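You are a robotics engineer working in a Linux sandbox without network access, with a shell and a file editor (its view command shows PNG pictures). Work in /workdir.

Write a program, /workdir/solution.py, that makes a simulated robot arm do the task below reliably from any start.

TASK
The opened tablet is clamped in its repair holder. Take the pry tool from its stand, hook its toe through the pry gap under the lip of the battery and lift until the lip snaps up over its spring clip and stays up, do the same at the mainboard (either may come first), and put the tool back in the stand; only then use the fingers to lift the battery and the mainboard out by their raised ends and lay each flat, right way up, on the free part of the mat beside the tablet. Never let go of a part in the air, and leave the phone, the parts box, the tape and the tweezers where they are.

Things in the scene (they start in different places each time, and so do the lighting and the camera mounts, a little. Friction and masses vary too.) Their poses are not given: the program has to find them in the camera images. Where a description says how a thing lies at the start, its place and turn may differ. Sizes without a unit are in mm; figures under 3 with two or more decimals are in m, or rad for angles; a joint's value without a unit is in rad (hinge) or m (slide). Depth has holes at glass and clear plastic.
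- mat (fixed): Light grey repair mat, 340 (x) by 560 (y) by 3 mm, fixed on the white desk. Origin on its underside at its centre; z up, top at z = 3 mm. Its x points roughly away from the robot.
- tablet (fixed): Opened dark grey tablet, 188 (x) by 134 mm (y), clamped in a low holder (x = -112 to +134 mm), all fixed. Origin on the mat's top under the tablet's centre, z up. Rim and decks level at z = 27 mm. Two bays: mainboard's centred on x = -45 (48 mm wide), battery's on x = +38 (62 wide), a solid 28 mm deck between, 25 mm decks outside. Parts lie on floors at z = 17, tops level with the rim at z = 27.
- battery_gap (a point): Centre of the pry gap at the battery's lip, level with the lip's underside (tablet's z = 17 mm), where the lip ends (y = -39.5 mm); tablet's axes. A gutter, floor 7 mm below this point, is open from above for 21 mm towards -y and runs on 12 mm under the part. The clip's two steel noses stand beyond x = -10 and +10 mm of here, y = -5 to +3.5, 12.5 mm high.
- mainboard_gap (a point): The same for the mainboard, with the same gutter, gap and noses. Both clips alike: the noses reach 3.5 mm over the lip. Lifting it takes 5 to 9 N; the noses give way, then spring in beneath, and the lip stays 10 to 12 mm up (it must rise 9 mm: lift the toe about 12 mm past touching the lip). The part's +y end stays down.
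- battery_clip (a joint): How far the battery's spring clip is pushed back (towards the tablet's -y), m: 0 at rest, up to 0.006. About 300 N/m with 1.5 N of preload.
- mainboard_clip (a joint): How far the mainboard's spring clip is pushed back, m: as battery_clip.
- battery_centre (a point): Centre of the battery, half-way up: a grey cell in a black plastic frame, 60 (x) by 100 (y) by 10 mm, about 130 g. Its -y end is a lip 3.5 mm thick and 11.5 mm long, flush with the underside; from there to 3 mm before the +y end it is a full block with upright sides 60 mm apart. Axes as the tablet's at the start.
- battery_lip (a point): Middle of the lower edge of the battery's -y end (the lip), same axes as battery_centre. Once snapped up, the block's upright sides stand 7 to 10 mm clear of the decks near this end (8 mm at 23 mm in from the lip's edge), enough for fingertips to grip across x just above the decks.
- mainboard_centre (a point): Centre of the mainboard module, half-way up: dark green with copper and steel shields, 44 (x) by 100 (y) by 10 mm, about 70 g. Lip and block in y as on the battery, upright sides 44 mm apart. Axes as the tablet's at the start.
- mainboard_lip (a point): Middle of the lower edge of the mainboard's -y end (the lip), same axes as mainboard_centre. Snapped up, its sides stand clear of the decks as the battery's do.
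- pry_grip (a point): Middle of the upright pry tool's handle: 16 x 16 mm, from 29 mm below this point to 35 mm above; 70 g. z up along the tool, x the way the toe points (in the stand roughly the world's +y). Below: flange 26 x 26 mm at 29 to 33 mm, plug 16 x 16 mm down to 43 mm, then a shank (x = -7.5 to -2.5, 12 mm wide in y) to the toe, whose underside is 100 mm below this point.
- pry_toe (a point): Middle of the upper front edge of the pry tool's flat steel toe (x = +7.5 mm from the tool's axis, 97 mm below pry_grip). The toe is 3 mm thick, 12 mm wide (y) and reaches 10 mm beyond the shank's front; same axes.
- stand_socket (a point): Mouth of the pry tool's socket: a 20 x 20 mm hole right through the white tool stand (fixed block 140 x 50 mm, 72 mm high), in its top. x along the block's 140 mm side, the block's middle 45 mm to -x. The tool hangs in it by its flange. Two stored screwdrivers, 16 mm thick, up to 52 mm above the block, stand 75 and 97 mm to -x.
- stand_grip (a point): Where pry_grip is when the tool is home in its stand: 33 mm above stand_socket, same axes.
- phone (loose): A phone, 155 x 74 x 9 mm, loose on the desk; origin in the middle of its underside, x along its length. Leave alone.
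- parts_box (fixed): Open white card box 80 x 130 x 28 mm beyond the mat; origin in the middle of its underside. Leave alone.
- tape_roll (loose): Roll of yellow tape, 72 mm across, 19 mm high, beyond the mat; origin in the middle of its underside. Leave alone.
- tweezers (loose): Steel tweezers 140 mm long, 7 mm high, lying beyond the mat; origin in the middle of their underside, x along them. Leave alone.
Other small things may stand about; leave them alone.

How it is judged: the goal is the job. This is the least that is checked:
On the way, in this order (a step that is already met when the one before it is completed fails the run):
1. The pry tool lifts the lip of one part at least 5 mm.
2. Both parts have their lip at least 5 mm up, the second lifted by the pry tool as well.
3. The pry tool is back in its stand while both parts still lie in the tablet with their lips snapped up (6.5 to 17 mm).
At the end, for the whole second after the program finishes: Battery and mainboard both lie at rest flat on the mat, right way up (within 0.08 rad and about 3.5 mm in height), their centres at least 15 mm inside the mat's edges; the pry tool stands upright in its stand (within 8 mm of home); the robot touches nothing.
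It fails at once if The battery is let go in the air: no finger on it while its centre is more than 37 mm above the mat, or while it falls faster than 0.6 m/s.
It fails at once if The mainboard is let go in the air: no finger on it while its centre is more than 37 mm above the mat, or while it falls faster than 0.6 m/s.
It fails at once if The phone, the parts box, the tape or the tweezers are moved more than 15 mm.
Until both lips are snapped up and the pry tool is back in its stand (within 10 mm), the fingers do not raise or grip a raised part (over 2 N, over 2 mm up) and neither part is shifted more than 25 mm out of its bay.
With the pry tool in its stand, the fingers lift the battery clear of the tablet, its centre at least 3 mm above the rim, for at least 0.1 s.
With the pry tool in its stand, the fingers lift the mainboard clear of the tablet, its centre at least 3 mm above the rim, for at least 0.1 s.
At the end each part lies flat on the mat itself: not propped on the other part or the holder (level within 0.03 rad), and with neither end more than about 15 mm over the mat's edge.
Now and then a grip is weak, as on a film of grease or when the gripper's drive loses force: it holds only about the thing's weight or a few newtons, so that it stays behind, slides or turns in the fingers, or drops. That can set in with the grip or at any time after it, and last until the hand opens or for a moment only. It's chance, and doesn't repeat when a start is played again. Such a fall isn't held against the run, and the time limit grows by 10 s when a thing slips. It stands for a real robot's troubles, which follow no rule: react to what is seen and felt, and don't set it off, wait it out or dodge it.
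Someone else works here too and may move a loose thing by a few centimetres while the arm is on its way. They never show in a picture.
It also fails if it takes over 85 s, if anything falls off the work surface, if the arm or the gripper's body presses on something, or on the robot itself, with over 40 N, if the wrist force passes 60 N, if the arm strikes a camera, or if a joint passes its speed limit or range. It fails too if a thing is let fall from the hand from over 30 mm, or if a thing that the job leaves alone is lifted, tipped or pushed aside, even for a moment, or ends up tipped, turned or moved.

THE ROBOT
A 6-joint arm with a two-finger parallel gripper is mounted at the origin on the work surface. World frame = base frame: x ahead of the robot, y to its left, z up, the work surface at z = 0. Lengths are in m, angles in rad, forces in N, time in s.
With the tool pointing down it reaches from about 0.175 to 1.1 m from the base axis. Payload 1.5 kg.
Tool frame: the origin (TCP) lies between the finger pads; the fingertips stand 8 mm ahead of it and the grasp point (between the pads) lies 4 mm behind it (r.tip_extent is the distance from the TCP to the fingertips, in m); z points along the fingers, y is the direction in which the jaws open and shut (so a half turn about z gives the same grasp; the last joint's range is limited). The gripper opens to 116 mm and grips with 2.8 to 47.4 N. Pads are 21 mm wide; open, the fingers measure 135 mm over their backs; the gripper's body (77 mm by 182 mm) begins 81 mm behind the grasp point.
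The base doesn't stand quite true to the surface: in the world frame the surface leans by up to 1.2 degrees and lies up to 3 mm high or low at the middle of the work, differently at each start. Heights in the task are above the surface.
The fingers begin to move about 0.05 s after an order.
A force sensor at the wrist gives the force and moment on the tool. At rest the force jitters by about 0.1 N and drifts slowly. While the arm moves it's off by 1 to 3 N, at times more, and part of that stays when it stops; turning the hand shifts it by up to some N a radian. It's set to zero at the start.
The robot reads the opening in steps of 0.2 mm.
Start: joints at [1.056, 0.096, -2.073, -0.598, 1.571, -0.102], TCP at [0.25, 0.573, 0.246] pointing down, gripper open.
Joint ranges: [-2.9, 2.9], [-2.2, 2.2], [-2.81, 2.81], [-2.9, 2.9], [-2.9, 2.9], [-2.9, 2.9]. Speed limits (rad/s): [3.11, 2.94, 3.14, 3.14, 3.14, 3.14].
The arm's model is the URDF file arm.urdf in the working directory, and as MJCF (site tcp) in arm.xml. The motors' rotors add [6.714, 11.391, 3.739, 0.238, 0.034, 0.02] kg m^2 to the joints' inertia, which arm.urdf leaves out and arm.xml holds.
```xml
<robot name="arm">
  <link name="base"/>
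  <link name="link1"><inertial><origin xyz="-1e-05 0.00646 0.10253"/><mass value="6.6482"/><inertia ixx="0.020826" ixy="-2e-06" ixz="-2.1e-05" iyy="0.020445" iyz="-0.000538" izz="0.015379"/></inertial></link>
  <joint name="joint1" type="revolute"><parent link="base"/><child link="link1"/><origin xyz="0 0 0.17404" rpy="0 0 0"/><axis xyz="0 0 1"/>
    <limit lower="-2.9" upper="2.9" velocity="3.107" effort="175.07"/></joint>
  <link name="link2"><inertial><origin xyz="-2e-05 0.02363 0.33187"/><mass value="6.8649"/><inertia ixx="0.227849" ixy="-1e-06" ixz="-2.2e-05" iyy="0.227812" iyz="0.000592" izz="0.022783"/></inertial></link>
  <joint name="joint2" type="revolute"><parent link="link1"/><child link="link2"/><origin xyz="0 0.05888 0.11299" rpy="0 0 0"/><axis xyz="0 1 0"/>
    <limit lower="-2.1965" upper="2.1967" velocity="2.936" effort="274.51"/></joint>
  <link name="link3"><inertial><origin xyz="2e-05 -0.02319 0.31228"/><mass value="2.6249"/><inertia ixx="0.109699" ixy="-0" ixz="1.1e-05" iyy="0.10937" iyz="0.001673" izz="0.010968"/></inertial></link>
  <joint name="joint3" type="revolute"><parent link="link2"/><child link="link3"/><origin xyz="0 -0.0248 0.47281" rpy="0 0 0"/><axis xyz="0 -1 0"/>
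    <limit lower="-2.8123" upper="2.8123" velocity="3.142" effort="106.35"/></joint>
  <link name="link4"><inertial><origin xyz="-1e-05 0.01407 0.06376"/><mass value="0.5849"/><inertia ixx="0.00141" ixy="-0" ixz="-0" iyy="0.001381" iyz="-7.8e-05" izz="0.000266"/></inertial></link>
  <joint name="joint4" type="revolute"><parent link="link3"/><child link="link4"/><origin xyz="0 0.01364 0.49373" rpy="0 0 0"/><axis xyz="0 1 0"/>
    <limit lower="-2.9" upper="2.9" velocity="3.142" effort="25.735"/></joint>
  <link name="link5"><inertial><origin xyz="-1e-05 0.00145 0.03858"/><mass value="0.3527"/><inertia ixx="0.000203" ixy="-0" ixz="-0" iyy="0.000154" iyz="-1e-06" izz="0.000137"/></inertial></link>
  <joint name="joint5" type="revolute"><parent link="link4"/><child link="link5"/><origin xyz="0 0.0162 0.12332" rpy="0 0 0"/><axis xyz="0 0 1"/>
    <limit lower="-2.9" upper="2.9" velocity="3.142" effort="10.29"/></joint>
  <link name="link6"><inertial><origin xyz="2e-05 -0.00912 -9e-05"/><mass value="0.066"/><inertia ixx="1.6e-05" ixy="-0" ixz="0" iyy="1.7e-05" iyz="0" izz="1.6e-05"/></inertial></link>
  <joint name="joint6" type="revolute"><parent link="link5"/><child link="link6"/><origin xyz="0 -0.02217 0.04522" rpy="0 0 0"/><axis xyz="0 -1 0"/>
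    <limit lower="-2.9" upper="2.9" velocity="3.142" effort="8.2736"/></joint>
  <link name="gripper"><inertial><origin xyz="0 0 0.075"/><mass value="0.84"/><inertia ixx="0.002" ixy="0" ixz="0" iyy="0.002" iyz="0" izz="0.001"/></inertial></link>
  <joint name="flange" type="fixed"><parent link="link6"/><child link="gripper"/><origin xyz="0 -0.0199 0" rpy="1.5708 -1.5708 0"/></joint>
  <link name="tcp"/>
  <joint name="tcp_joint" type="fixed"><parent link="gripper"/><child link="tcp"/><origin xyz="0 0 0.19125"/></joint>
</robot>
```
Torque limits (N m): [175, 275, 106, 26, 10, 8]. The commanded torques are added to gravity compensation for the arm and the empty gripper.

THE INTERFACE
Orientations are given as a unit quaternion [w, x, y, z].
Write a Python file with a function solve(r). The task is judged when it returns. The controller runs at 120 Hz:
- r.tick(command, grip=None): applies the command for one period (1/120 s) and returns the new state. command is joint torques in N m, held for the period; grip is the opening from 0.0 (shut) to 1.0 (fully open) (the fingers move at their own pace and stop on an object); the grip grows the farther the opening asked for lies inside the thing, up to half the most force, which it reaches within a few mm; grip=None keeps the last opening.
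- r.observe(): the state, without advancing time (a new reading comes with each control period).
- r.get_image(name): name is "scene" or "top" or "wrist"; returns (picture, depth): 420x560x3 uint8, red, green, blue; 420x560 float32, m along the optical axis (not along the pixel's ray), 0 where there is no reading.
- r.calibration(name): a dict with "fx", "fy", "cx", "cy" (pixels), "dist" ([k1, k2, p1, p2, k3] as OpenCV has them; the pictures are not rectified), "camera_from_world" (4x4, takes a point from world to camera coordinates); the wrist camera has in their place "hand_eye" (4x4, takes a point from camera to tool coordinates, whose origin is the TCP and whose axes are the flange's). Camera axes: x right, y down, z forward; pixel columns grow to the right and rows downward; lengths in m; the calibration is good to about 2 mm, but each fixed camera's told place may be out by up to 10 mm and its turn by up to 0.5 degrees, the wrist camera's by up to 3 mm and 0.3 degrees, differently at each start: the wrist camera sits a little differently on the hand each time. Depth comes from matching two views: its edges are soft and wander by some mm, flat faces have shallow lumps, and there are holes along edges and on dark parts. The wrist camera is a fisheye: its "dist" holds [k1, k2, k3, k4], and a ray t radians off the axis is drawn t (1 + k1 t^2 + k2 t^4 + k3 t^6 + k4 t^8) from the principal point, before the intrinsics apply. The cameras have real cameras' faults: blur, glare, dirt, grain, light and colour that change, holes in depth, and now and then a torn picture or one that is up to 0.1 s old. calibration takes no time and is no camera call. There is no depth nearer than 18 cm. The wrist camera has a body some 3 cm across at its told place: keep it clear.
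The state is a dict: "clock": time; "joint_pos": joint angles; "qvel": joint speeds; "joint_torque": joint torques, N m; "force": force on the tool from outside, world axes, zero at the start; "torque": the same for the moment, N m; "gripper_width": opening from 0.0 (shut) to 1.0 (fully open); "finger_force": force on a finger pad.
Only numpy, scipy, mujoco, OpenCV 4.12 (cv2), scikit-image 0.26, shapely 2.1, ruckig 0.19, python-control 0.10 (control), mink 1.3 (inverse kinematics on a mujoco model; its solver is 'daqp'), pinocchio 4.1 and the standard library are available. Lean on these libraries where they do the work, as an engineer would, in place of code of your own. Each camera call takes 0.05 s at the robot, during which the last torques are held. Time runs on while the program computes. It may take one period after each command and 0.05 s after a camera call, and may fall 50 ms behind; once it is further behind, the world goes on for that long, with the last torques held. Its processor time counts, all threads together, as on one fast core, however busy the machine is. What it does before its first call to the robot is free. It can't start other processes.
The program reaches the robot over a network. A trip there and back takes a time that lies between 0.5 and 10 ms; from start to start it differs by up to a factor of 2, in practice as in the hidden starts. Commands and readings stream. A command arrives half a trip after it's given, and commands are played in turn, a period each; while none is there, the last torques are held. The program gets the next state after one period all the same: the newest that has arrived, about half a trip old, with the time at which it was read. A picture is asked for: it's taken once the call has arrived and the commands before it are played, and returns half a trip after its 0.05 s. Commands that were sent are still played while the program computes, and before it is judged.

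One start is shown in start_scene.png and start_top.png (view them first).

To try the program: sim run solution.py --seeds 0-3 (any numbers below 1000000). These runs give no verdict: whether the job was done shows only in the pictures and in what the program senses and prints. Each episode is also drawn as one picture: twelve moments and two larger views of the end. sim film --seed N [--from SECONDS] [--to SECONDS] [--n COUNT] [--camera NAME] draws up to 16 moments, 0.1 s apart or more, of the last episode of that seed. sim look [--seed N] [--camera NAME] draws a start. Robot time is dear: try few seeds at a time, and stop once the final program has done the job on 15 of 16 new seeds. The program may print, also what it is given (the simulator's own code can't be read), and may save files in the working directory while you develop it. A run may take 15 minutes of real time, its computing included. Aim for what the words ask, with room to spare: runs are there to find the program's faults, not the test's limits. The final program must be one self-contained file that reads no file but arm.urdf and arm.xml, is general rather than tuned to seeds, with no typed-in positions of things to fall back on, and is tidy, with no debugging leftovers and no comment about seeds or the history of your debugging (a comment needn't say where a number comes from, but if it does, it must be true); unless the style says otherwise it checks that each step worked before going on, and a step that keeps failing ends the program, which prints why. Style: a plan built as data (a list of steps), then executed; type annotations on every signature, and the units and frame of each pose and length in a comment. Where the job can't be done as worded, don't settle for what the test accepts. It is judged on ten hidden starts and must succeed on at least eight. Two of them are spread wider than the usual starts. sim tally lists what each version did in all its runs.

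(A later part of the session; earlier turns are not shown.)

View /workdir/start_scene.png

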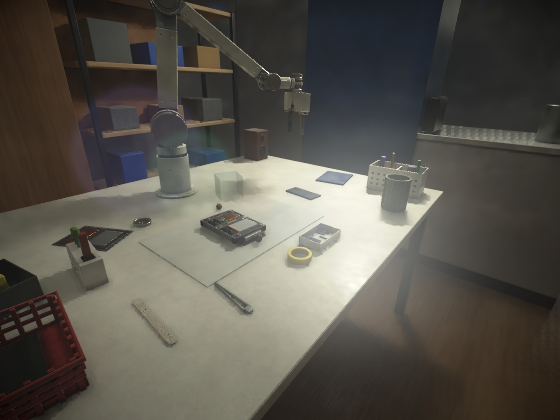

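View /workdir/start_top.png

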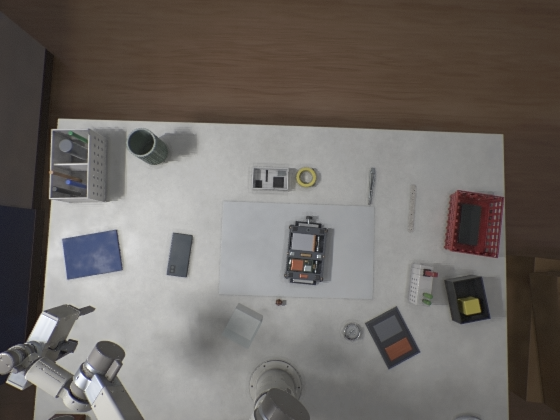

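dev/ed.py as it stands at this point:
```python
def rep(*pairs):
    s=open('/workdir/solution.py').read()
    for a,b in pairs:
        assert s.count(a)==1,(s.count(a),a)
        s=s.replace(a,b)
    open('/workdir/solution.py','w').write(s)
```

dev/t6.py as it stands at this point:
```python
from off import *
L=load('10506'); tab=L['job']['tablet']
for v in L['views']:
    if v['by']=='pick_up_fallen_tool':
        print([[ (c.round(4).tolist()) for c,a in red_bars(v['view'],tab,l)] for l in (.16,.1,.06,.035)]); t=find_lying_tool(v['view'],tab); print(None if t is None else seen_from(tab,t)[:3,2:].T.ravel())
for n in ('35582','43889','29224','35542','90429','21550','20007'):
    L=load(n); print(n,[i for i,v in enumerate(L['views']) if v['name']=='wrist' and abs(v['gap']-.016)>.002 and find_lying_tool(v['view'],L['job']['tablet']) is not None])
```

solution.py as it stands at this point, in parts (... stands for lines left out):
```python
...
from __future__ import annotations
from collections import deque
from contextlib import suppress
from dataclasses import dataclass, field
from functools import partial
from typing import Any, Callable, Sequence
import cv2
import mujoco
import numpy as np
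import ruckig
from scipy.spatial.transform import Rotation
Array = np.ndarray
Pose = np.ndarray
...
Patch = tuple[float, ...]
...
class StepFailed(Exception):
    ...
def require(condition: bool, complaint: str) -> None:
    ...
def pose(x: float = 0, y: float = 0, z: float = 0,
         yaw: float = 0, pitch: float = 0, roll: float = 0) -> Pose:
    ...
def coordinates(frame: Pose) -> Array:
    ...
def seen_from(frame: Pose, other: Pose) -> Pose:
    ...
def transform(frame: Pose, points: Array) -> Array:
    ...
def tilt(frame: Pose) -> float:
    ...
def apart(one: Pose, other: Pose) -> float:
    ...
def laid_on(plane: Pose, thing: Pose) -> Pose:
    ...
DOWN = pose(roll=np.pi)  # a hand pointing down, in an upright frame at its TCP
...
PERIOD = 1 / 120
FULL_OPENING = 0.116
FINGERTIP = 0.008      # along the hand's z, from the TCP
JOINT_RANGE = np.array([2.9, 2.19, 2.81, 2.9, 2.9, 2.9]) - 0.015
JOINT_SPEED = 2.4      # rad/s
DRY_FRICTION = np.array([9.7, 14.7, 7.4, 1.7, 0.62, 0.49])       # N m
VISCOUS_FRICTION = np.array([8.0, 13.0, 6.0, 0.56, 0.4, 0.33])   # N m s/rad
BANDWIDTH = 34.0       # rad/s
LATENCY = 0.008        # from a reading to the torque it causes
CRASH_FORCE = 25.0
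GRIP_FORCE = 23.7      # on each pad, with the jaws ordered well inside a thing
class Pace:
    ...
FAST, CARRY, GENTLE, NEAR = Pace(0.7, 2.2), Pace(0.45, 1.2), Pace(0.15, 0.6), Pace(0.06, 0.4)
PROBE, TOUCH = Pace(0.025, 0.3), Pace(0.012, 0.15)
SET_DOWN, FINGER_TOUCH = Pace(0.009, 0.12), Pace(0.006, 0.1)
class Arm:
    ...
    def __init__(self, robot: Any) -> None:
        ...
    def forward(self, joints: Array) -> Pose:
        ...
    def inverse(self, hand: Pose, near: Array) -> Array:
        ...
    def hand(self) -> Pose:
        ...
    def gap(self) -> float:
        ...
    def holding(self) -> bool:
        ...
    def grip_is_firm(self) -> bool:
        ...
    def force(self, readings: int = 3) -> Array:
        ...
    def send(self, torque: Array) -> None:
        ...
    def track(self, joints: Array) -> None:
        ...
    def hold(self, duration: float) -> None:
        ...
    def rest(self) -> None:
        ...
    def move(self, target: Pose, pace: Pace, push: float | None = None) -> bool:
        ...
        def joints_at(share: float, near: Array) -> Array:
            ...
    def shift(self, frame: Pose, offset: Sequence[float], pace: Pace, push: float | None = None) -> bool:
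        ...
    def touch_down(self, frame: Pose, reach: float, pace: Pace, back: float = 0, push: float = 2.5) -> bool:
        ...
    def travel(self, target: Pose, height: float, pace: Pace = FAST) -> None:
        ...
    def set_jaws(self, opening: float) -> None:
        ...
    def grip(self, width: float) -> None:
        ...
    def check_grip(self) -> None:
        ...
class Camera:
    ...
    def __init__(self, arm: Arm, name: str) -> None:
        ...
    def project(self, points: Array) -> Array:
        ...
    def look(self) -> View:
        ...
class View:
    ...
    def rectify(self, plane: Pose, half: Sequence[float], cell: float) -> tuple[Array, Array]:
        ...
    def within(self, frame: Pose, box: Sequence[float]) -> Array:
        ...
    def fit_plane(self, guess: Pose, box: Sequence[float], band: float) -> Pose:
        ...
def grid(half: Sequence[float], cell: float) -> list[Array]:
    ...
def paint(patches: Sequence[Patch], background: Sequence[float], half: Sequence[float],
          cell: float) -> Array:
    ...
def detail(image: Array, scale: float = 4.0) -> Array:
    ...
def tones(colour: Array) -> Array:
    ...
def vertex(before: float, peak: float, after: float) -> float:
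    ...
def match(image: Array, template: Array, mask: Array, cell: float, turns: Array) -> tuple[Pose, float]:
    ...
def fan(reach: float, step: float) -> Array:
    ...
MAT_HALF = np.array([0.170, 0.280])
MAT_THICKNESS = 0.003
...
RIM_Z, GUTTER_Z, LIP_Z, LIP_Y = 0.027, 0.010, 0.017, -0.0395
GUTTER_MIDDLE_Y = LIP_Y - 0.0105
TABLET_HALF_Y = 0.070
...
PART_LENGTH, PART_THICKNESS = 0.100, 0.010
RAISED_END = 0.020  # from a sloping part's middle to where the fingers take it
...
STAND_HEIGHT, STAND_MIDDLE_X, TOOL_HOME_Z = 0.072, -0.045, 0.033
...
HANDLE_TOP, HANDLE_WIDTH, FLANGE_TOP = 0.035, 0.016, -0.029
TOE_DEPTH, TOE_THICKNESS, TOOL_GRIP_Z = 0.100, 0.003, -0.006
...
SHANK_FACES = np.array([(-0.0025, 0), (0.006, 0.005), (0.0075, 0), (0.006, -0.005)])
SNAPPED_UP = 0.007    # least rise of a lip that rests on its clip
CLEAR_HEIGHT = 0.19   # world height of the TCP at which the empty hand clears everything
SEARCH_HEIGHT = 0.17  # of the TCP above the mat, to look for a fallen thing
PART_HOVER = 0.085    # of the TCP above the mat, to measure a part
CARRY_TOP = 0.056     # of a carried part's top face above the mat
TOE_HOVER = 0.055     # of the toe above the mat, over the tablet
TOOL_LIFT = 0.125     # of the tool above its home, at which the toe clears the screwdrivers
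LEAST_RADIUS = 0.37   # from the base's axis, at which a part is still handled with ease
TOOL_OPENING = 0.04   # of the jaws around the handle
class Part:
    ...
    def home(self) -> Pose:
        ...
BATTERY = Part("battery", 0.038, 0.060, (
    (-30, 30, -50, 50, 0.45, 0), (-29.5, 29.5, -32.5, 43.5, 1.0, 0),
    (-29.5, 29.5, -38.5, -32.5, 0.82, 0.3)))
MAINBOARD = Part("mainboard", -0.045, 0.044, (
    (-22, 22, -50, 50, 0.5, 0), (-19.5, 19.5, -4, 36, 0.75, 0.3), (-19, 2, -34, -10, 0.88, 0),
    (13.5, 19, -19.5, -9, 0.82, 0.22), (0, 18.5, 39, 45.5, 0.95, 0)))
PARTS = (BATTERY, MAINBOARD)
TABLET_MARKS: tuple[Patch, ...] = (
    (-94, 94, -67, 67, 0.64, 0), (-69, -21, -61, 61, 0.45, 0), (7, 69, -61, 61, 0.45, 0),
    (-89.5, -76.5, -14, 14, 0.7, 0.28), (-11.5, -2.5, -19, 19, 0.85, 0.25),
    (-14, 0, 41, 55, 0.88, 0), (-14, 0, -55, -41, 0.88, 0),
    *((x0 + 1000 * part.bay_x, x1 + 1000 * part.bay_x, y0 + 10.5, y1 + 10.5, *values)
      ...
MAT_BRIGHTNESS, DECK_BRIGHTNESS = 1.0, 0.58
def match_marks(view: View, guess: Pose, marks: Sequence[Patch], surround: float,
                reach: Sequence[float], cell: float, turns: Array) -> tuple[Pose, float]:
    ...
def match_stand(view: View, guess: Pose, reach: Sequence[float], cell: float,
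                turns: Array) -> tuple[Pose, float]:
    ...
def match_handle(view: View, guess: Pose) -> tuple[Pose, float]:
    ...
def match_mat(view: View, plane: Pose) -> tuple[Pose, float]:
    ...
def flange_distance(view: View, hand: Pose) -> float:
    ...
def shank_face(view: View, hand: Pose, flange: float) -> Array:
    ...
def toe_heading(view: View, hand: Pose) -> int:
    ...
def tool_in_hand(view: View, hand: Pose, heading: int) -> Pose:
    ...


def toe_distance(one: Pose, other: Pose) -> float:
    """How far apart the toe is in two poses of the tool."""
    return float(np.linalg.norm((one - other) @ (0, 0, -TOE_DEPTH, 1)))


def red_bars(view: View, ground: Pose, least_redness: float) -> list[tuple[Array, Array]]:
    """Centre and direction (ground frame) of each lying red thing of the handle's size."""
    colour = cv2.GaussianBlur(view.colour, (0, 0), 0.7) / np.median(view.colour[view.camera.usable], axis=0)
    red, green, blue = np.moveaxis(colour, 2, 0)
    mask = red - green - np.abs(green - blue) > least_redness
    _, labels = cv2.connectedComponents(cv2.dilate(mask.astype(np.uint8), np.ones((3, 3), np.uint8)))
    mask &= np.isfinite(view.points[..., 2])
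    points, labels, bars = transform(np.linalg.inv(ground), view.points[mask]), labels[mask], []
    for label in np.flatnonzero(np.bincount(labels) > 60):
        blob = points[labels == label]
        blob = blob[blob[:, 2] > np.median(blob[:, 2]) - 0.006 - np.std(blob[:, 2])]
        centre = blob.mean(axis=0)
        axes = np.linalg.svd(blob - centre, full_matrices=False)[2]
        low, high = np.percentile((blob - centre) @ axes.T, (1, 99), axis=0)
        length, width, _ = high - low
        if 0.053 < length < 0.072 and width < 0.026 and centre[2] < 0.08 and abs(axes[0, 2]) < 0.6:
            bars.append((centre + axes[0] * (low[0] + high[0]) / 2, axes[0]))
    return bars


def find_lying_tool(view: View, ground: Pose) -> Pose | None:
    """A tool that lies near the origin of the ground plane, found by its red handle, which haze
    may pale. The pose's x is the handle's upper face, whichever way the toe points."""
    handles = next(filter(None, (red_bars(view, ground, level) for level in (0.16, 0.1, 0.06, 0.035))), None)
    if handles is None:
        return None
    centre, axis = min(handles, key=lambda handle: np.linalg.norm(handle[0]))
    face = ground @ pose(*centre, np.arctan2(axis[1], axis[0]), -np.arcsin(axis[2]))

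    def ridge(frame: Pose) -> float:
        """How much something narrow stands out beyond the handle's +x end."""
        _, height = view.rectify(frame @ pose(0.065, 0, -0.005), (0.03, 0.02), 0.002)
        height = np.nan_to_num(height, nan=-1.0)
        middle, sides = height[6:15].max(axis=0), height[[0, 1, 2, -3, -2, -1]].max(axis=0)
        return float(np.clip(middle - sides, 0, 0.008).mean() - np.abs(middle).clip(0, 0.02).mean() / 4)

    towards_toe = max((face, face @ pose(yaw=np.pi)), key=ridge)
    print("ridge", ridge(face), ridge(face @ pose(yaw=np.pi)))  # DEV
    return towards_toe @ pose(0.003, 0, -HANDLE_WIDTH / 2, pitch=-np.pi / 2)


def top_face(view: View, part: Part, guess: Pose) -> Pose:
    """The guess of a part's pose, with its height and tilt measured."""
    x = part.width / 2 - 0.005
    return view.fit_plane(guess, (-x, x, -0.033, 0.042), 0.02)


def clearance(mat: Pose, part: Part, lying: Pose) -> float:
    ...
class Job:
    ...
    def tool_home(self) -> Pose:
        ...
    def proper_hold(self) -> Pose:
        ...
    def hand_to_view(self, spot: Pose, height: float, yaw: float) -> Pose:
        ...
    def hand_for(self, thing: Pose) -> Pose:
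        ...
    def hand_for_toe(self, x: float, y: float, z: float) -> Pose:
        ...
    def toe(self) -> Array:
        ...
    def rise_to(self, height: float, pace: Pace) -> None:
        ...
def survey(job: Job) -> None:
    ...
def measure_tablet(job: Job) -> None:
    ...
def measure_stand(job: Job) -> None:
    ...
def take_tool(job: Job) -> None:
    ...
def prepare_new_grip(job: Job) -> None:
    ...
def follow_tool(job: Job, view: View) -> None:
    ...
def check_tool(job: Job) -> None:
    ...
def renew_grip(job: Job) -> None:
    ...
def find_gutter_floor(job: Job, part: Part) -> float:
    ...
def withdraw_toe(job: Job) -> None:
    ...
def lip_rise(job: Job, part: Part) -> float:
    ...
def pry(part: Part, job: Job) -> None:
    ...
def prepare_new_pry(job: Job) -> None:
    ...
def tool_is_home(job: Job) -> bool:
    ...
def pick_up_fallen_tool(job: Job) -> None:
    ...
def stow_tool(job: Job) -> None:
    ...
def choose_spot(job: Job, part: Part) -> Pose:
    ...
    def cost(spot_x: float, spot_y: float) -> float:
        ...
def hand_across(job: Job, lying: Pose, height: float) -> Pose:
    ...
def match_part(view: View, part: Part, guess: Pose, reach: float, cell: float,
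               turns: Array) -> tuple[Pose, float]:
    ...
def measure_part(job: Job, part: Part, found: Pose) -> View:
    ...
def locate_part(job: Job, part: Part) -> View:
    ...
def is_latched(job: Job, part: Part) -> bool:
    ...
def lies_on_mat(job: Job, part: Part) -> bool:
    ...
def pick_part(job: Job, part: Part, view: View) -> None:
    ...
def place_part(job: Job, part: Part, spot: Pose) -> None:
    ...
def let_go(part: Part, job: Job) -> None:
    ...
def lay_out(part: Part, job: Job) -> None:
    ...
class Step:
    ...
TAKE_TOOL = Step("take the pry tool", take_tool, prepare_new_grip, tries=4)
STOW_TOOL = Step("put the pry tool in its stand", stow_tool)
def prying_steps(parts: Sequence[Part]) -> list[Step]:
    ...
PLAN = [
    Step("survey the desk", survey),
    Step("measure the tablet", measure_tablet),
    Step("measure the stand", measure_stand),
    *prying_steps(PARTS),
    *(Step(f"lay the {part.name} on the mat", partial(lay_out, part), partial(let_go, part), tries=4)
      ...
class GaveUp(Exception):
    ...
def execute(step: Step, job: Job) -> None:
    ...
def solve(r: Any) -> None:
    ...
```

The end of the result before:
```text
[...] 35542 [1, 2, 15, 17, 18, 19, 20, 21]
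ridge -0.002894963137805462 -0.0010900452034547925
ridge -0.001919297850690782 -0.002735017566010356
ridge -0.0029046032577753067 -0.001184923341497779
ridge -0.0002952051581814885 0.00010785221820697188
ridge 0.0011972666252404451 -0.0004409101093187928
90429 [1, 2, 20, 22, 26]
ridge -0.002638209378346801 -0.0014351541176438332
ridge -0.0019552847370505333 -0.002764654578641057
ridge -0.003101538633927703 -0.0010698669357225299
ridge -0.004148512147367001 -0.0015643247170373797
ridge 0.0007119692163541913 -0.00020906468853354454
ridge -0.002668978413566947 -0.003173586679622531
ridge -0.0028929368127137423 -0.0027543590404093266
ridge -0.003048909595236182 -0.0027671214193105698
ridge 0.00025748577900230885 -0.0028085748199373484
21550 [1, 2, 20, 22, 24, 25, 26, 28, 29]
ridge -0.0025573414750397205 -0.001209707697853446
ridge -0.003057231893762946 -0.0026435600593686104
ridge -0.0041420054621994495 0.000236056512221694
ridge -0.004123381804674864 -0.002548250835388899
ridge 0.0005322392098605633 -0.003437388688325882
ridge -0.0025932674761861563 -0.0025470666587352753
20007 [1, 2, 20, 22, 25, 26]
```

```bash
cd /workdir/dev; python - <<'E'
from ed import rep
s=open('../solution.py').read()
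a=s.index('def find_lying_tool('); b=s.index('def top_face(')
rep((s[a:b],'''def ridge_beyond(view: View, bar: Pose) -> float:
    """By how much something narrow stands out in line with a bar, beyond its +x end."""
    _, height = view.rectify(bar @ pose(0.065, 0, -0.005), (0.03, 0.02), 0.002)
    height = np.nan_to_num(height, nan=-1.0)
    middle, sides = height[6:15].max(axis=0), height[[0, 1, 2, -3, -2, -1]].max(axis=0)
    return float(np.clip(middle - sides, 0, 0.008).mean() - np.abs(middle).clip(0, 0.02).mean() / 4)


def find_lying_tool(view: View, ground: Pose) -> Pose | None:
    """A tool that lies in view: a red handle, which haze may pale, with a shank beyond it.
    The pose's x leaves the handle's upper face, whichever way the toe points."""
    for least_redness in (0.16, 0.1, 0.06, 0.035):
        bars = [bar @ pose(yaw=turn) for bar in red_bars(view, ground, least_redness) for turn in (0, np.pi)]
        best = max(bars, key=partial(ridge_beyond, view), default=None)
        if best is not None and ridge_beyond(view, best) > 0.003:
            return best @ pose(0.003, 0, -HANDLE_WIDTH / 2, pitch=-np.pi / 2)
    return None


'''),
('''-> list[tuple[Array, Array]]:
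    """Centre and direction (ground frame) of each lying red thing of the handle's size."""''','''-> list[Pose]:
    """The upper face, x along it, of each red thing of the handle's size that lies on the ground."""'''),
('''            bars.append((centre + axes[0] * (low[0] + high[0]) / 2, axes[0]))
''','''            middle, (dx, dy, dz) = centre + axes[0] * (low[0] + high[0]) / 2, axes[0]
            bars.append(ground @ pose(*middle, np.arctan2(dy, dx), -np.arcsin(dz)))
'''))
E
python t6.py | tail -7
cp ../solution.py v3_dev.bak; cd ..; sed -i '/# DEV$/d' solution.py; cat solution.py
```

```text
"""Pry the battery and the mainboard of a clamped tablet loose and lay them on the mat.

Conventions: lengths in m, angles in rad, forces in N, times in s, unless a comment says mm.
A Pose is a 4x4 matrix that takes points from a thing's own frame to the world (the robot's
base frame), unless its comment names other frames. "Hand" is the gripper's TCP frame.
"""
from __future__ import annotations

from collections import deque
from contextlib import suppress
from dataclasses import dataclass, field
from functools import partial
from typing import Any, Callable, Sequence

import cv2
import mujoco
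import numpy as np
import ruckig
from scipy.spatial.transform import Rotation

Array = np.ndarray
Pose = np.ndarray
# A painted rectangle: x0, x1, y0, y1 (mm, the thing's frame), then one value per channel.
Patch = tuple[float, ...]

cv2.setNumThreads(1)


class StepFailed(Exception):
    """A step's check did not pass; the message says why."""


def require(condition: bool, complaint: str) -> None:
    if not condition:
        raise StepFailed(complaint)


# ------------------------------------------------------------------------------------ poses

def pose(x: float = 0, y: float = 0, z: float = 0,
         yaw: float = 0, pitch: float = 0, roll: float = 0) -> Pose:
    """Shift (m), then turn (rad) about z, the new y and the new x."""
    result = np.eye(4)
    result[:3, :3] = Rotation.from_euler("ZYX", [yaw, pitch, roll]).as_matrix()
    result[:3, 3] = x, y, z
    return result


def coordinates(frame: Pose) -> Array:
    """The arguments from which pose() would build this frame."""
    return np.r_[frame[:3, 3], Rotation.from_matrix(frame[:3, :3]).as_euler("ZYX")]


def seen_from(frame: Pose, other: Pose) -> Pose:
    """`other` in the coordinates of `frame`."""
    return np.linalg.inv(frame) @ other


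def transform(frame: Pose, points: Array) -> Array:
    return points @ frame[:3, :3].T + frame[:3, 3]


def tilt(frame: Pose) -> float:
    """Angle (rad) between a frame's z and its parent's."""
    return float(np.arccos(np.clip(frame[2, 2], -1, 1)))


def apart(one: Pose, other: Pose) -> float:
    """Horizontal distance between two frames' origins."""
    return float(np.linalg.norm((one - other)[:2, 3]))


def laid_on(plane: Pose, thing: Pose) -> Pose:
    """The frame in a plane (its z = 0) that lies under a thing and has its heading."""
    x, y, _, yaw = coordinates(seen_from(plane, thing))[:4]
    return plane @ pose(x, y, 0, yaw)


DOWN = pose(roll=np.pi)  # a hand pointing down, in an upright frame at its TCP

# --------------------------------------------------------------------------------- the robot

PERIOD = 1 / 120
FULL_OPENING = 0.116
FINGERTIP = 0.008      # along the hand's z, from the TCP
JOINT_RANGE = np.array([2.9, 2.19, 2.81, 2.9, 2.9, 2.9]) - 0.015
JOINT_SPEED = 2.4      # rad/s
DRY_FRICTION = np.array([9.7, 14.7, 7.4, 1.7, 0.62, 0.49])       # N m
VISCOUS_FRICTION = np.array([8.0, 13.0, 6.0, 0.56, 0.4, 0.33])   # N m s/rad
BANDWIDTH = 34.0       # rad/s
LATENCY = 0.008        # from a reading to the torque it causes
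CRASH_FORCE = 25.0
GRIP_FORCE = 23.7      # on each pad, with the jaws ordered well inside a thing


@dataclass(frozen=True)
class Pace:
    speed: float         # m/s, of the TCP
    acceleration: float  # m/s^2


FAST, CARRY, GENTLE, NEAR = Pace(0.7, 2.2), Pace(0.45, 1.2), Pace(0.15, 0.6), Pace(0.06, 0.4)
PROBE, TOUCH = Pace(0.025, 0.3), Pace(0.012, 0.15)
SET_DOWN, FINGER_TOUCH = Pace(0.009, 0.12), Pace(0.006, 0.1)


class Arm:
    """Straight hand motions by computed torque, with friction feed-forward and force guards."""

    def __init__(self, robot: Any) -> None:
        self.model = mujoco.MjModel.from_xml_path("arm.xml")
        self.model.opt.gravity[:] = 0  # the robot compensates gravity itself
        self.data = mujoco.MjData(self.model)
        self.robot = robot
        self.state = robot.observe()
        self.goal = np.array(self.state["joint_pos"])  # reference joint angles
        self.goal_speed = np.zeros(6)
        self.bias = np.zeros(6)                        # integral action, N m
        self.friction = 0.85 * DRY_FRICTION            # adapted while moving, N m
        self.opening = FULL_OPENING                    # ordered jaw gap
        self.gripped_gap: float | None = None          # width of the thing in the jaws
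        self.forces = deque([np.zeros(3)], maxlen=12)  # latest wrist forces, world axes

    def forward(self, joints: Array) -> Pose:
        self.data.qpos[:] = joints
        mujoco.mj_kinematics(self.model, self.data)
        hand = np.eye(4)
        hand[:3, :3] = self.data.site_xmat[0].reshape(3, 3)
        hand[:3, 3] = self.data.site_xpos[0]
        return hand

    def inverse(self, hand: Pose, near: Array) -> Array:
        joints, jacobian = near.copy(), np.zeros((6, 6))
        for _ in range(20):
            now = self.forward(joints)
            turn = Rotation.from_matrix(hand[:3, :3] @ now[:3, :3].T).as_rotvec()
            error = np.r_[hand[:3, 3] - now[:3, 3], turn]
            if np.abs(error).max() < 1e-9:
                require((np.abs(joints) < JOINT_RANGE).all(), "a joint would leave its range")
                return joints
            mujoco.mj_comPos(self.model, self.data)
            mujoco.mj_jacSite(self.model, self.data, jacobian[:3], jacobian[3:], 0)
            joints += np.clip(np.linalg.solve(jacobian, error), -0.4, 0.4)
        raise StepFailed("a pose is out of reach")

    @property
    def hand(self) -> Pose:
        return self.forward(self.state["joint_pos"])

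    @property
    def gap(self) -> float:
        return self.state["gripper_width"] * FULL_OPENING

    @property
    def holding(self) -> bool:
        return self.gripped_gap is not None and self.gap > self.gripped_gap - 0.004

    @property
    def grip_is_firm(self) -> bool:
        return self.state["finger_force"] > 0.8 * GRIP_FORCE

    def force(self, readings: int = 3) -> Array:
        return np.mean(list(self.forces)[-readings:], axis=0)

    def send(self, torque: Array) -> None:
        self.state = self.robot.tick(torque, self.opening / FULL_OPENING)
        self.forces.append(np.array(self.state["force"]))

    def track(self, joints: Array) -> None:
        """Run one control period that ends at these joint angles."""
        speed = (joints - self.goal) / PERIOD
        acceleration = np.clip((speed - self.goal_speed) / PERIOD, -25, 25)
        speed_error = (speed + self.goal_speed) / 2 - self.state["qvel"]
        error = self.goal - self.state["joint_pos"] + LATENCY * speed_error
        self.data.qpos[:], self.data.qvel[:] = self.goal, speed
        mujoco.mj_forward(self.model, self.data)
        feedback = BANDWIDTH ** 2 * error + 1.1 * BANDWIDTH * speed_error
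        torque, drift = np.zeros(6), np.zeros(6)
        mujoco.mj_mulM(self.model, self.data, torque, acceleration + feedback)
        mujoco.mj_mulM(self.model, self.data, drift, 0.12 * BANDWIDTH ** 3 * PERIOD * error)
        self.bias = np.clip(self.bias + drift, -0.6 * DRY_FRICTION, 0.6 * DRY_FRICTION)
        self.friction = np.clip(self.friction + 0.3 * drift * np.tanh(speed / 0.01),
                                0.5 * DRY_FRICTION, 1.5 * DRY_FRICTION)
        friction = self.friction * np.tanh((speed + 4 * error) / 0.003) + VISCOUS_FRICTION * speed
        self.goal, self.goal_speed = joints, speed
        self.send(torque + self.data.qfrc_bias + friction + self.bias)

    def hold(self, duration: float) -> None:
        for _ in range(round(duration / PERIOD)):
            self.track(self.goal)

    def rest(self) -> None:
        """Leave the arm to its joints' friction, so that it stands still between commands."""
        self.bias[:] = 0
        self.send(np.zeros(6))

    def move(self, target: Pose, pace: Pace, push: float | None = None) -> bool:
        """Move the hand straight to the target. Stop early and return True if the way is
        resisted with more than `push` newtons; stop and fail on a crash or a lost load."""
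        start = coordinates(self.forward(self.goal) @ DOWN)
        span = coordinates(target @ DOWN) - start

        def joints_at(share: float, near: Array) -> Array:
            return self.inverse(pose(*(start + share * span)) @ DOWN, near)

        samples = [self.goal]
        for share in np.linspace(1 / 8, 1, 8):
            samples.append(joints_at(share, samples[-1]))
        sweep = max(8 * np.abs(np.diff(samples, axis=0)).max(), 1e-6)  # rad, at the steepest rate
        length = max(np.linalg.norm(span[:3]), 1e-6)
        order = ruckig.InputParameter(1)  # the share of the way, from 0 to 1
        order.target_position = [1.0]
        order.max_velocity = [min(pace.speed / length, JOINT_SPEED / sweep, 20)]
        order.max_acceleration = [min(pace.acceleration / max(length, sweep / 4), 200)]
        order.max_jerk = [12 * order.max_acceleration[0]]
        generator, output = ruckig.Ruckig(1, PERIOD), ruckig.OutputParameter(1)
        if push is not None:
            self.hold(0.07)
        tare, stopped, crashed = self.force(8), False, False
        limit = max(CRASH_FORCE, np.linalg.norm(self.force(1)) + 10)
        while True:
            result = generator.update(order, output)
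            output.pass_to_input(order)
            self.track(joints_at(output.new_position[0], self.goal))
            if result != ruckig.Result.Working:
                break
            crashed |= np.linalg.norm(self.force()) > limit
            resisted = push is not None and (tare - self.force()) @ span[:3] / length > push
            lost = self.gripped_gap is not None and not self.holding
            if not stopped and (crashed or resisted or lost):
                stopped = True
                if pace.speed <= NEAR.speed:
                    self.goal, self.goal_speed = np.array(self.state["joint_pos"]), np.zeros(6)
                    self.bias[:] = 0
                    break
                order.control_interface = ruckig.ControlInterface.Velocity
                order.max_acceleration = [3 * order.max_acceleration[0]]
                order.max_jerk = [6 * order.max_jerk[0]]
        self.check_grip()
        require(not crashed, "the hand ran into something")
        return stopped

    def shift(self, frame: Pose, offset: Sequence[float], pace: Pace, push: float | None = None) -> bool:
        """Move by an offset given in the axes of `frame`."""
        return self.move(pose(*frame[:3, :3] @ offset) @ self.forward(self.goal), pace, push)

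    def touch_down(self, frame: Pose, reach: float, pace: Pace, back: float = 0, push: float = 2.5) -> bool:
        """Sink along the frame's z by at most `reach` until something is felt, then rise by
        `back`. Return whether something was felt."""
        felt = self.shift(frame, (0, 0, -reach), pace, push)
        if back:
            self.shift(frame, (0, 0, back), NEAR)
        return felt

    def travel(self, target: Pose, height: float, pace: Pace = FAST) -> None:
        """Go to the target, crossing with the TCP at this world height or above."""
        for corner in (self.forward(self.goal), target):
            if corner[2, 3] < height - 0.002:
                self.move(pose(z=height - corner[2, 3]) @ corner, pace)
        self.move(target, pace)

    def set_jaws(self, opening: float) -> None:
        """Order a jaw gap and wait until the fingers stand still."""
        self.opening, self.gripped_gap = opening, None
        self.hold(0.12)
        for _ in range(30):
            before = self.gap
            self.hold(0.07)
            if abs(self.gap - before) < 0.0003:
                return

    def grip(self, width: float) -> None:
        """Close with full force on a thing of this width."""
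        self.set_jaws(width - 0.011)
        require(abs(self.gap - width) < 0.004, "the fingers missed")
        self.gripped_gap = width

    def check_grip(self) -> None:
        if self.gripped_gap is not None and not self.holding:
            self.gripped_gap = None
            raise StepFailed("it has slipped out of the fingers")


# ------------------------------------------------------------------------------------ vision

class Camera:
    """A camera's lens model and mount."""

    def __init__(self, arm: Arm, name: str) -> None:
        told = arm.robot.calibration(name)
        self.arm, self.name, self.fisheye = arm, name, "hand_eye" in told
        self.matrix = np.array([[told["fx"], 0, told["cx"]], [0, told["fy"], told["cy"]], [0, 0, 1]])
        self.distortion = np.array(told["dist"], float)
        # Camera to hand for the wrist camera, camera to world for a fixed one.
        self.mount = (np.array(told["hand_eye"]) if self.fisheye
                      else np.linalg.inv(told["camera_from_world"]))
        pixels = np.dstack(np.meshgrid(np.arange(560.0), np.arange(420.0))).reshape(-1, 1, 2)
        undistort = cv2.fisheye.undistortPoints if self.fisheye else cv2.undistortPoints
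        slopes = undistort(pixels, self.matrix, self.distortion).reshape(420, 560, 2)
        self.rays = np.dstack([slopes, np.ones((420, 560))])
        self.usable = np.linalg.norm(slopes, axis=2) < 1.8

    def project(self, points: Array) -> Array:
        """Pixels of points in the camera's frame."""
        x, y = points[..., 0] / points[..., 2], points[..., 1] / points[..., 2]
        if self.fisheye:
            slopes = np.dstack([x, y]).reshape(-1, 1, 2)
            pixels = cv2.fisheye.distortPoints(slopes, self.matrix, self.distortion)
            return pixels.reshape(*x.shape, 2).astype(np.float32)
        k1, k2, p1, p2, k3 = self.distortion
        square = x * x + y * y
        gain = 1 + square * (k1 + square * (k2 + square * k3)) + 2 * (p1 * y + p2 * x)
        bent = np.dstack([x * gain + p2 * square, y * gain + p1 * square])
        return (bent * self.matrix.diagonal()[:2] + self.matrix[:2, 2]).astype(np.float32)

    def look(self) -> View:
        """The median of three pictures, which drops grain and a torn or stale frame."""
        self.arm.hold(0.15)
        frames = []
        for _ in range(3):
            self.arm.rest()
            frames.append(self.arm.robot.get_image(self.name))
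        self.arm.rest()
        colour, depth = (np.maximum(np.minimum(a, b), np.minimum(np.maximum(a, b), c))
                         for a, b, c in zip(*frames))
        where = self.arm.hand @ self.mount if self.fisheye else self.mount
        depth = np.where((depth > 0) & self.usable, depth, np.nan)
        return View(self, where, colour.astype(np.float32), transform(where, self.rays * depth[..., None]))


@dataclass
class View:
    camera: Camera
    where: Pose    # the camera
    colour: Array
    points: Array  # per pixel, world frame; NaN without depth

    def rectify(self, plane: Pose, half: Sequence[float], cell: float) -> tuple[Array, Array]:
< truncated lines 339-846 >
...he toe's height when it meets the lip
    hooked_y = LIP_Y + 0.0005                            # leaves 2 mm between shank and lip
    arm.move(job.hand_for_toe(x, GUTTER_MIDDLE_Y, (floor + touching) / 2), PROBE)
    arm.move(job.hand_for_toe(x, hooked_y, (floor + touching) / 2), PROBE, push=2.5)
    job.grip_in_doubt = job.toe()[1] < hooked_y - 0.004
    require(not job.grip_in_doubt, "the toe does not go under the lip")
    arm.shift(job.tablet, (0, 0, touching + 0.012 - job.toe()[2]), PROBE, push=18)
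    arm.hold(0.1)
    arm.shift(job.tablet, (0, 0, -0.0035), PROBE, push=4)
    arm.shift(job.tablet, (0, GUTTER_MIDDLE_Y - job.toe()[1], 0), PROBE, push=6)
    check_tool(job)
    if job.grip_in_doubt:
        find_gutter_floor(job, part)
    withdraw_toe(job)
    camera_y = seen_from(job.tablet, arm.hand @ job.wrist.mount)[1, 3]
    arm.shift(job.tablet, (0, -0.02 - camera_y, 0), CARRY)
    job.parts[part] = top_face(job.wrist.look(), part, job.parts[part])
    require(lip_rise(job, part) > SNAPPED_UP, "the lip did not stay up")


def prepare_new_pry(job: Job) -> None:
    """After a failed try at prying: get the tool, held, into the clear."""
    if job.arm.holding:
        with suppress(StepFailed):
            withdraw_toe(job)
    if not job.arm.holding:
        execute(STOW_TOOL, job)
        execute(TAKE_TOOL, job)


def tool_is_home(job: Job) -> bool:
    """Whether the handle is seen standing in the socket, from a hand that is near the stand."""
    if apart(job.arm.hand, job.stand) > 0.1:
        return False
    job.arm.move(job.stand @ pose(z=0.125, yaw=job.grip_turn) @ DOWN, CARRY)
    top = job.tool_home @ pose(z=HANDLE_TOP)
    return len(job.wrist.look().within(top, (-0.012, 0.012, -0.012, 0.012, -0.006, 0.006))) > 20


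def pick_up_fallen_tool(job: Job) -> None:
    """Take the lying tool with the hand at a slant, so that the opposite slant stands it up."""
    arm, tool = job.arm, None
    for guess in (arm.hand, job.tablet, job.stand):
        if tool is None:
            spot = laid_on(job.tablet, pose(*guess[:3, 3]))
            arm.move(job.hand_to_view(spot, SEARCH_HEIGHT, 0), FAST)
            tool = find_lying_tool(job.wrist.look(), spot)
    require(tool is not None, "the fallen tool is not to be seen")
    spot = laid_on(job.tablet, pose(*tool[:3, 3]))
    arm.move(job.hand_to_view(spot, SEARCH_HEIGHT, 0), FAST)
    tool = find_lying_tool(job.wrist.look(), spot)
    require(tool is not None, "the fallen tool is not to be seen")
    job.grip_turn, job.toe_heading, job.grip_in_doubt = 0.0, 0, True
    job.in_line = np.linalg.inv(pose(0.0055, pitch=-np.pi / 4))
    job.held = job.in_line @ job.proper_hold
    grip = job.hand_for(tool)
    arm.opening = 0.032
    arm.travel(pose(z=0.03) @ grip, CLEAR_HEIGHT)
    arm.move(pose(z=0.005) @ grip, NEAR, push=4)
    arm.touch_down(job.tablet, 0.006, FINGER_TOUCH, back=0.0005)
    job.held = seen_from(arm.hand, tool)
    arm.grip(HANDLE_WIDTH)
    job.rise_to(0.16, CARRY)
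    job.toe_heading = toe_heading(job.wrist.look(), arm.hand @ job.in_line)
    job.held = job.held @ pose(yaw=job.toe_heading * np.pi / 2)


def stow_tool(job: Job) -> None:
    """Get the tool into its stand, from the hand or from where it fell, and leave it there."""
    arm = job.arm
    if not arm.holding:
        arm.set_jaws(0.07)
        job.rise_to(CLEAR_HEIGHT, CARRY)
        if tool_is_home(job):
            return
        pick_up_fallen_tool(job)
    home = job.tool_home
    above = job.hand_for(home @ pose(z=TOOL_LIFT))
    arm.travel(above, above[2, 3], CARRY)
    check_tool(job)
    mouth = TOE_DEPTH - TOOL_HOME_Z  # lift at which the toe is level with the socket's mouth
    for lift, pace in ((mouth + 0.004, GENTLE), (mouth - 0.004, PROBE), (0.014, GENTLE), (0.004, PROBE)):
        blocked = arm.move(job.hand_for(home @ pose(z=lift)), pace, push=7)
        job.grip_in_doubt |= blocked
        require(not blocked, "the tool does not go into its socket")
    felt = arm.touch_down(home, 0.008, TOUCH)
    in_line = arm.hand @ job.in_line
    flange = in_line @ pose(z=flange_distance(job.wrist.look(), in_line))
    require(seen_from(home, flange)[2, 3] - FLANGE_TOP < 0.005, "the tool is not seated")
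    arm.set_jaws(TOOL_OPENING)
    arm.shift(home, (0, 0, 0.08), FAST)
    job.overview = job.top.look()


# ---------------------------------------------------------------------------------- the parts

def choose_spot(job: Job, part: Part) -> Pose:
    """A pose for the part on a free piece of the mat, beside the tablet and near its bay."""
    cell, half = 0.004, (0.24, 0.36)
    colour, height = job.overview.rectify(job.tablet, half, cell)
    x, y = grid(half, cell)
    beside = (np.abs(x) < 0.1) & (np.abs(y) > 0.09) & (np.abs(y) < 0.2)
    height = cv2.blur(np.nan_to_num(height - np.nanmedian(height[beside])), (3, 3))
    odd = np.abs(np.log((colour + 1) / np.median(colour[beside], axis=0))).max(axis=2) > 0.5
    taken = (height > 0.007) + 0.3 * odd
    for other in PARTS:
        if other is not part:
            u, v, _ = transform(seen_from(job.parts[other], job.tablet), np.dstack([x, y, 0 * x])).T
            taken += 3 * ((np.abs(u) < other.width / 2 + 0.005) & (np.abs(v) < PART_LENGTH / 2 + 0.005)).T
    room = cv2.blur(taken, (round((part.width + 0.05) / cell), round((PART_LENGTH + 0.03) / cell)))

    def cost(spot_x: float, spot_y: float) -> float:
        spot = job.tablet @ pose(spot_x, spot_y)
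        margin, radius = clearance(job.mat, part, spot), np.linalg.norm(spot[:2, 3])
        crowding = room[round((spot_y + half[1]) / cell), round((spot_x + half[0]) / cell)]
        return (5 * crowding + 10 * max(0.05 - margin, 0) + 20 * max(LEAST_RADIUS - radius, 0)
                + abs(spot_x - 1.4 * part.bay_x) + abs(spot_y + 0.01))

    nearest = TABLET_HALF_Y + PART_LENGTH / 2 + 0.028
    spots = [(spot_x, side * spot_y) for spot_x in np.arange(-0.14, 0.141, 0.01)
             for spot_y in nearest + np.arange(0, 0.061, 0.02) for side in (-1, 1)]
    spot = job.tablet @ pose(*min(spots, key=lambda spot: cost(*spot)), PART_THICKNESS)
    require(clearance(job.mat, part, spot) > 0.01, "there is no free room on the mat")
    return spot


def hand_across(job: Job, lying: Pose, height: float) -> Pose:
    """Hand pose over a part's point, `height` above the mat, with the jaws across the part.
    The camera is on the side of the part's +y end wherever the wrist can turn that far."""
    spot = laid_on(job.tablet, lying)
    turn = -np.pi / 2 if 0.9 < coordinates(spot)[3] < 2.3 else np.pi / 2
    return spot @ pose(z=height, yaw=turn) @ DOWN


def match_part(view: View, part: Part, guess: Pose, reach: float, cell: float,
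               turns: Array) -> tuple[Pose, float]:
    """Find a part's top face, whether it lies on the dark tablet or on the light mat."""
    return max((match_marks(view, guess, part.marks, surround, (reach, reach), cell, turns)
                for surround in (DECK_BRIGHTNESS, MAT_BRIGHTNESS)), key=lambda result: result[1])


def measure_part(job: Job, part: Part, found: Pose) -> View:
    """Hover over where the part is thought to lie and measure its pose."""
    arm = job.arm
    arm.opening = part.width + 0.035
    hover = hand_across(job, found @ pose(y=-RAISED_END), PART_HOVER)
    arm.travel(hover, CLEAR_HEIGHT if apart(arm.hand, job.stand) < 0.1 else 0)
    view = job.wrist.look()
    for reach, cell, turns in ((0.016, 0.002, fan(12, 3)), (0.005, 0.001, fan(2, 1))):
        found, score = match_part(view, part, top_face(view, part, found), reach, cell, turns)
    require(score > 0.45, f"the {part.name} is not to be seen right way up")
    job.parts[part] = found
    return view


def locate_part(job: Job, part: Part) -> View:
    """Measure the part where it was last known; failing that, search for it from higher up."""
    with suppress(StepFailed):
        return measure_part(job, part, job.parts[part])
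    spot = laid_on(job.tablet, pose(*job.parts[part][:3, 3]))
    job.arm.move(job.hand_to_view(spot, SEARCH_HEIGHT, np.pi / 2), FAST)
    view = job.wrist.look()
    found, _ = max((match_part(view, part, spot @ pose(z=height), 0.12, 0.0025, fan(180, 8))
                    for height in (PART_THICKNESS, RIM_Z + 0.005)), key=lambda result: result[1])
    return measure_part(job, part, found)


def is_latched(job: Job, part: Part) -> bool:
    offset = seen_from(job.tablet @ part.home, job.parts[part])
    return np.linalg.norm(offset[:3, 3]) < 0.005 and tilt(offset) < 0.05


def lies_on_mat(job: Job, part: Part) -> bool:
    lying = seen_from(job.tablet, job.parts[part])
    return (tilt(lying) < 0.028 and abs(lying[2, 3] - PART_THICKNESS) < 0.003
            and clearance(job.mat, part, job.parts[part]) > 0.005)


def pick_part(job: Job, part: Part, view: View) -> None:
    """Grip the part by its higher end, just above what lies beside it, and lift it clear."""
    arm, lying = job.arm, job.parts[part]
    slope = coordinates(seen_from(job.tablet, lying))[5]
    grip = lying @ pose(y=RAISED_END * np.sign(slope) if abs(slope) > 0.05 else 0)
    spot, top = laid_on(job.tablet, grip), seen_from(job.tablet, grip)[2, 3]
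    side, ground = part.width / 2 + 0.007, max(top - PART_THICKNESS, 0)  # heights above the mat
    for x in (side, -side - 0.008):
        below = view.within(spot, (x, x + 0.008, -0.01, 0.01, -0.01, 0.07))[:, 2]
        if len(below) > 10:
            ground = max(ground, np.percentile(below, 70))
    require(top - ground > 0.003, f"there is no room for the fingers beside the {part.name}")
    arm.opening = 2 * side
    arm.move(hand_across(job, grip, top + FINGERTIP + 0.01), CARRY)
    blocked = arm.move(hand_across(job, grip, ground + FINGERTIP + 0.004), PROBE, push=4)
    if blocked:
        arm.shift(spot, (0, 0, 0.001), NEAR)
    elif not arm.touch_down(spot, 0.0085, FINGER_TOUCH, back=0.0008):
        arm.move(hand_across(job, grip, ground + FINGERTIP), PROBE)
    require(seen_from(job.tablet, arm.hand)[2, 3] - FINGERTIP < top - 0.001, "the fingers are in the way of something")
    _, y, z = seen_from(spot, lying)[:3, 3]
    job.held = seen_from(arm.hand, spot @ pose(0, y, z, roll=slope))
    arm.grip(part.width)
    lift = max(CARRY_TOP + 0.005 - top, 0.02)
    arm.shift(spot, (0, 0, lift), NEAR)
    far_end = arm.hand @ job.held @ pose(y=0.028 * np.sign(job.held[0, 1]))
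    _, height = job.wrist.look().rectify(far_end, (0.012, 0.012), 0.001)
    if np.mean(height < -0.007) > 0.3:
        arm.shift(spot, (0, 0, 0.006 - lift), PROBE, push=8)
        raise StepFailed(f"the {part.name} turned in the fingers")


def place_part(job: Job, part: Part, spot: Pose) -> None:
    """Carry the part low to its spot and let go once the mat bears it. It comes down slanting
    towards its lip, so that a far end that has sagged is drawn flat."""
    arm = job.arm
    arm.move(job.hand_for(spot @ pose(0, 0.012, CARRY_TOP - PART_THICKNESS)), CARRY)
    require(not arm.move(job.hand_for(spot @ pose(z=0.006)), NEAR, push=12), "something is in the way")
    felt = arm.touch_down(spot, 0.011, SET_DOWN, back=0.0002, push=4)
    job.parts[part] = spot
    job.held = None
    arm.set_jaws(part.width + 0.014)


def let_go(part: Part, job: Job) -> None:
    """After a failed try at moving a part: set it down where it is, and rise. The touch is
    lighter than the push that would latch it under its clip again."""
    arm = job.arm
    if arm.holding:
        with suppress(StepFailed):
            height = seen_from(job.tablet, arm.hand)[2, 3] - FINGERTIP
            arm.touch_down(job.tablet, height + 0.003, SET_DOWN, back=0.0003, push=1.8)
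    if job.held is not None:
        under, job.held = laid_on(job.tablet, arm.hand @ job.held), None
        over_tablet = abs(seen_from(job.tablet, under)[1, 3]) < TABLET_HALF_Y
        job.parts[part] = under @ pose(z=RIM_Z + 0.005 if over_tablet else PART_THICKNESS)
    arm.set_jaws(part.width + 0.014)
    job.rise_to(PART_HOVER, CARRY)


def lay_out(part: Part, job: Job) -> None:
    """Move the part from wherever it lies to the mat, and see that it lies flat there."""
    job.held = None
    view = locate_part(job, part)
    if is_latched(job, part):
        print(f"{job.arm.state['clock']:.1f} s: the {part.name} is latched again")
        for step in prying_steps([part]):
            execute(step, job)
        job.held = None
        view = locate_part(job, part)
    if not lies_on_mat(job, part):
        spot = choose_spot(job, part)
        pick_part(job, part, view)
        place_part(job, part, spot)
        locate_part(job, part)
        require(lies_on_mat(job, part), f"the {part.name} does not lie flat on the mat")


# ----------------------------------------------------------------------------------- the plan

@dataclass(frozen=True)
class Step:
    name: str
    run: Callable[[Job], None]                    # raises StepFailed if one of its checks fails
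    recover: Callable[[Job], None] | None = None  # makes ready for another try
    tries: int = 3


TAKE_TOOL = Step("take the pry tool", take_tool, prepare_new_grip, tries=4)
STOW_TOOL = Step("put the pry tool in its stand", stow_tool)


def prying_steps(parts: Sequence[Part]) -> list[Step]:
    pries = [Step(f"pry the {part.name} up", partial(pry, part), prepare_new_pry, tries=4) for part in parts]
    return [TAKE_TOOL, *pries, STOW_TOOL]


PLAN = [
    Step("survey the desk", survey),
    Step("measure the tablet", measure_tablet),
    Step("measure the stand", measure_stand),
    *prying_steps(PARTS),
    *(Step(f"lay the {part.name} on the mat", partial(lay_out, part), partial(let_go, part), tries=4)
      for part in PARTS),
    Step("confirm that the battery still lies on the mat", partial(lay_out, BATTERY), partial(let_go, BATTERY)),
]


class GaveUp(Exception):
    """A step keeps failing; the message says which and why."""


def execute(step: Step, job: Job) -> None:
    """Run a step until it works, recovering between tries."""
    complaint = ""
    for attempt in range(step.tries):
        try:
            if attempt and step.recover is not None:
                step.recover(job)
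            return step.run(job)
        except StepFailed as failure:
            complaint = str(failure)
            print(f"{job.arm.state['clock']:.1f} s: trying to {step.name}: {complaint}")
    raise GaveUp(f"could not {step.name}: {complaint}")


def solve(r: Any) -> None:
    arm = Arm(r)
    job = Job(arm, Camera(arm, "top"), Camera(arm, "wrist"))
    try:
        for step in PLAN:
            execute(step, job)
        print(f"Done after {arm.state['clock']:.1f} s.")
    except GaveUp as reason:
        print(f"Stopped: {reason}.")
    arm.hold(0.1)
    arm.rest()
Traceback (most recent call last):
  File "/workdir/dev/t6.py", line 5, in <module>
    print([[ (c.round(4).tolist()) for c,a in red_bars(v['view'],tab,l)] for l in (.16,.1,.06,.035)]); t=find_lying_tool(v['view'],tab); print(None if t is None else seen_from(tab,t)[:3,2:].T.ravel())
                                       ^^^
ValueError: too many values to unpack (expected 2)
```

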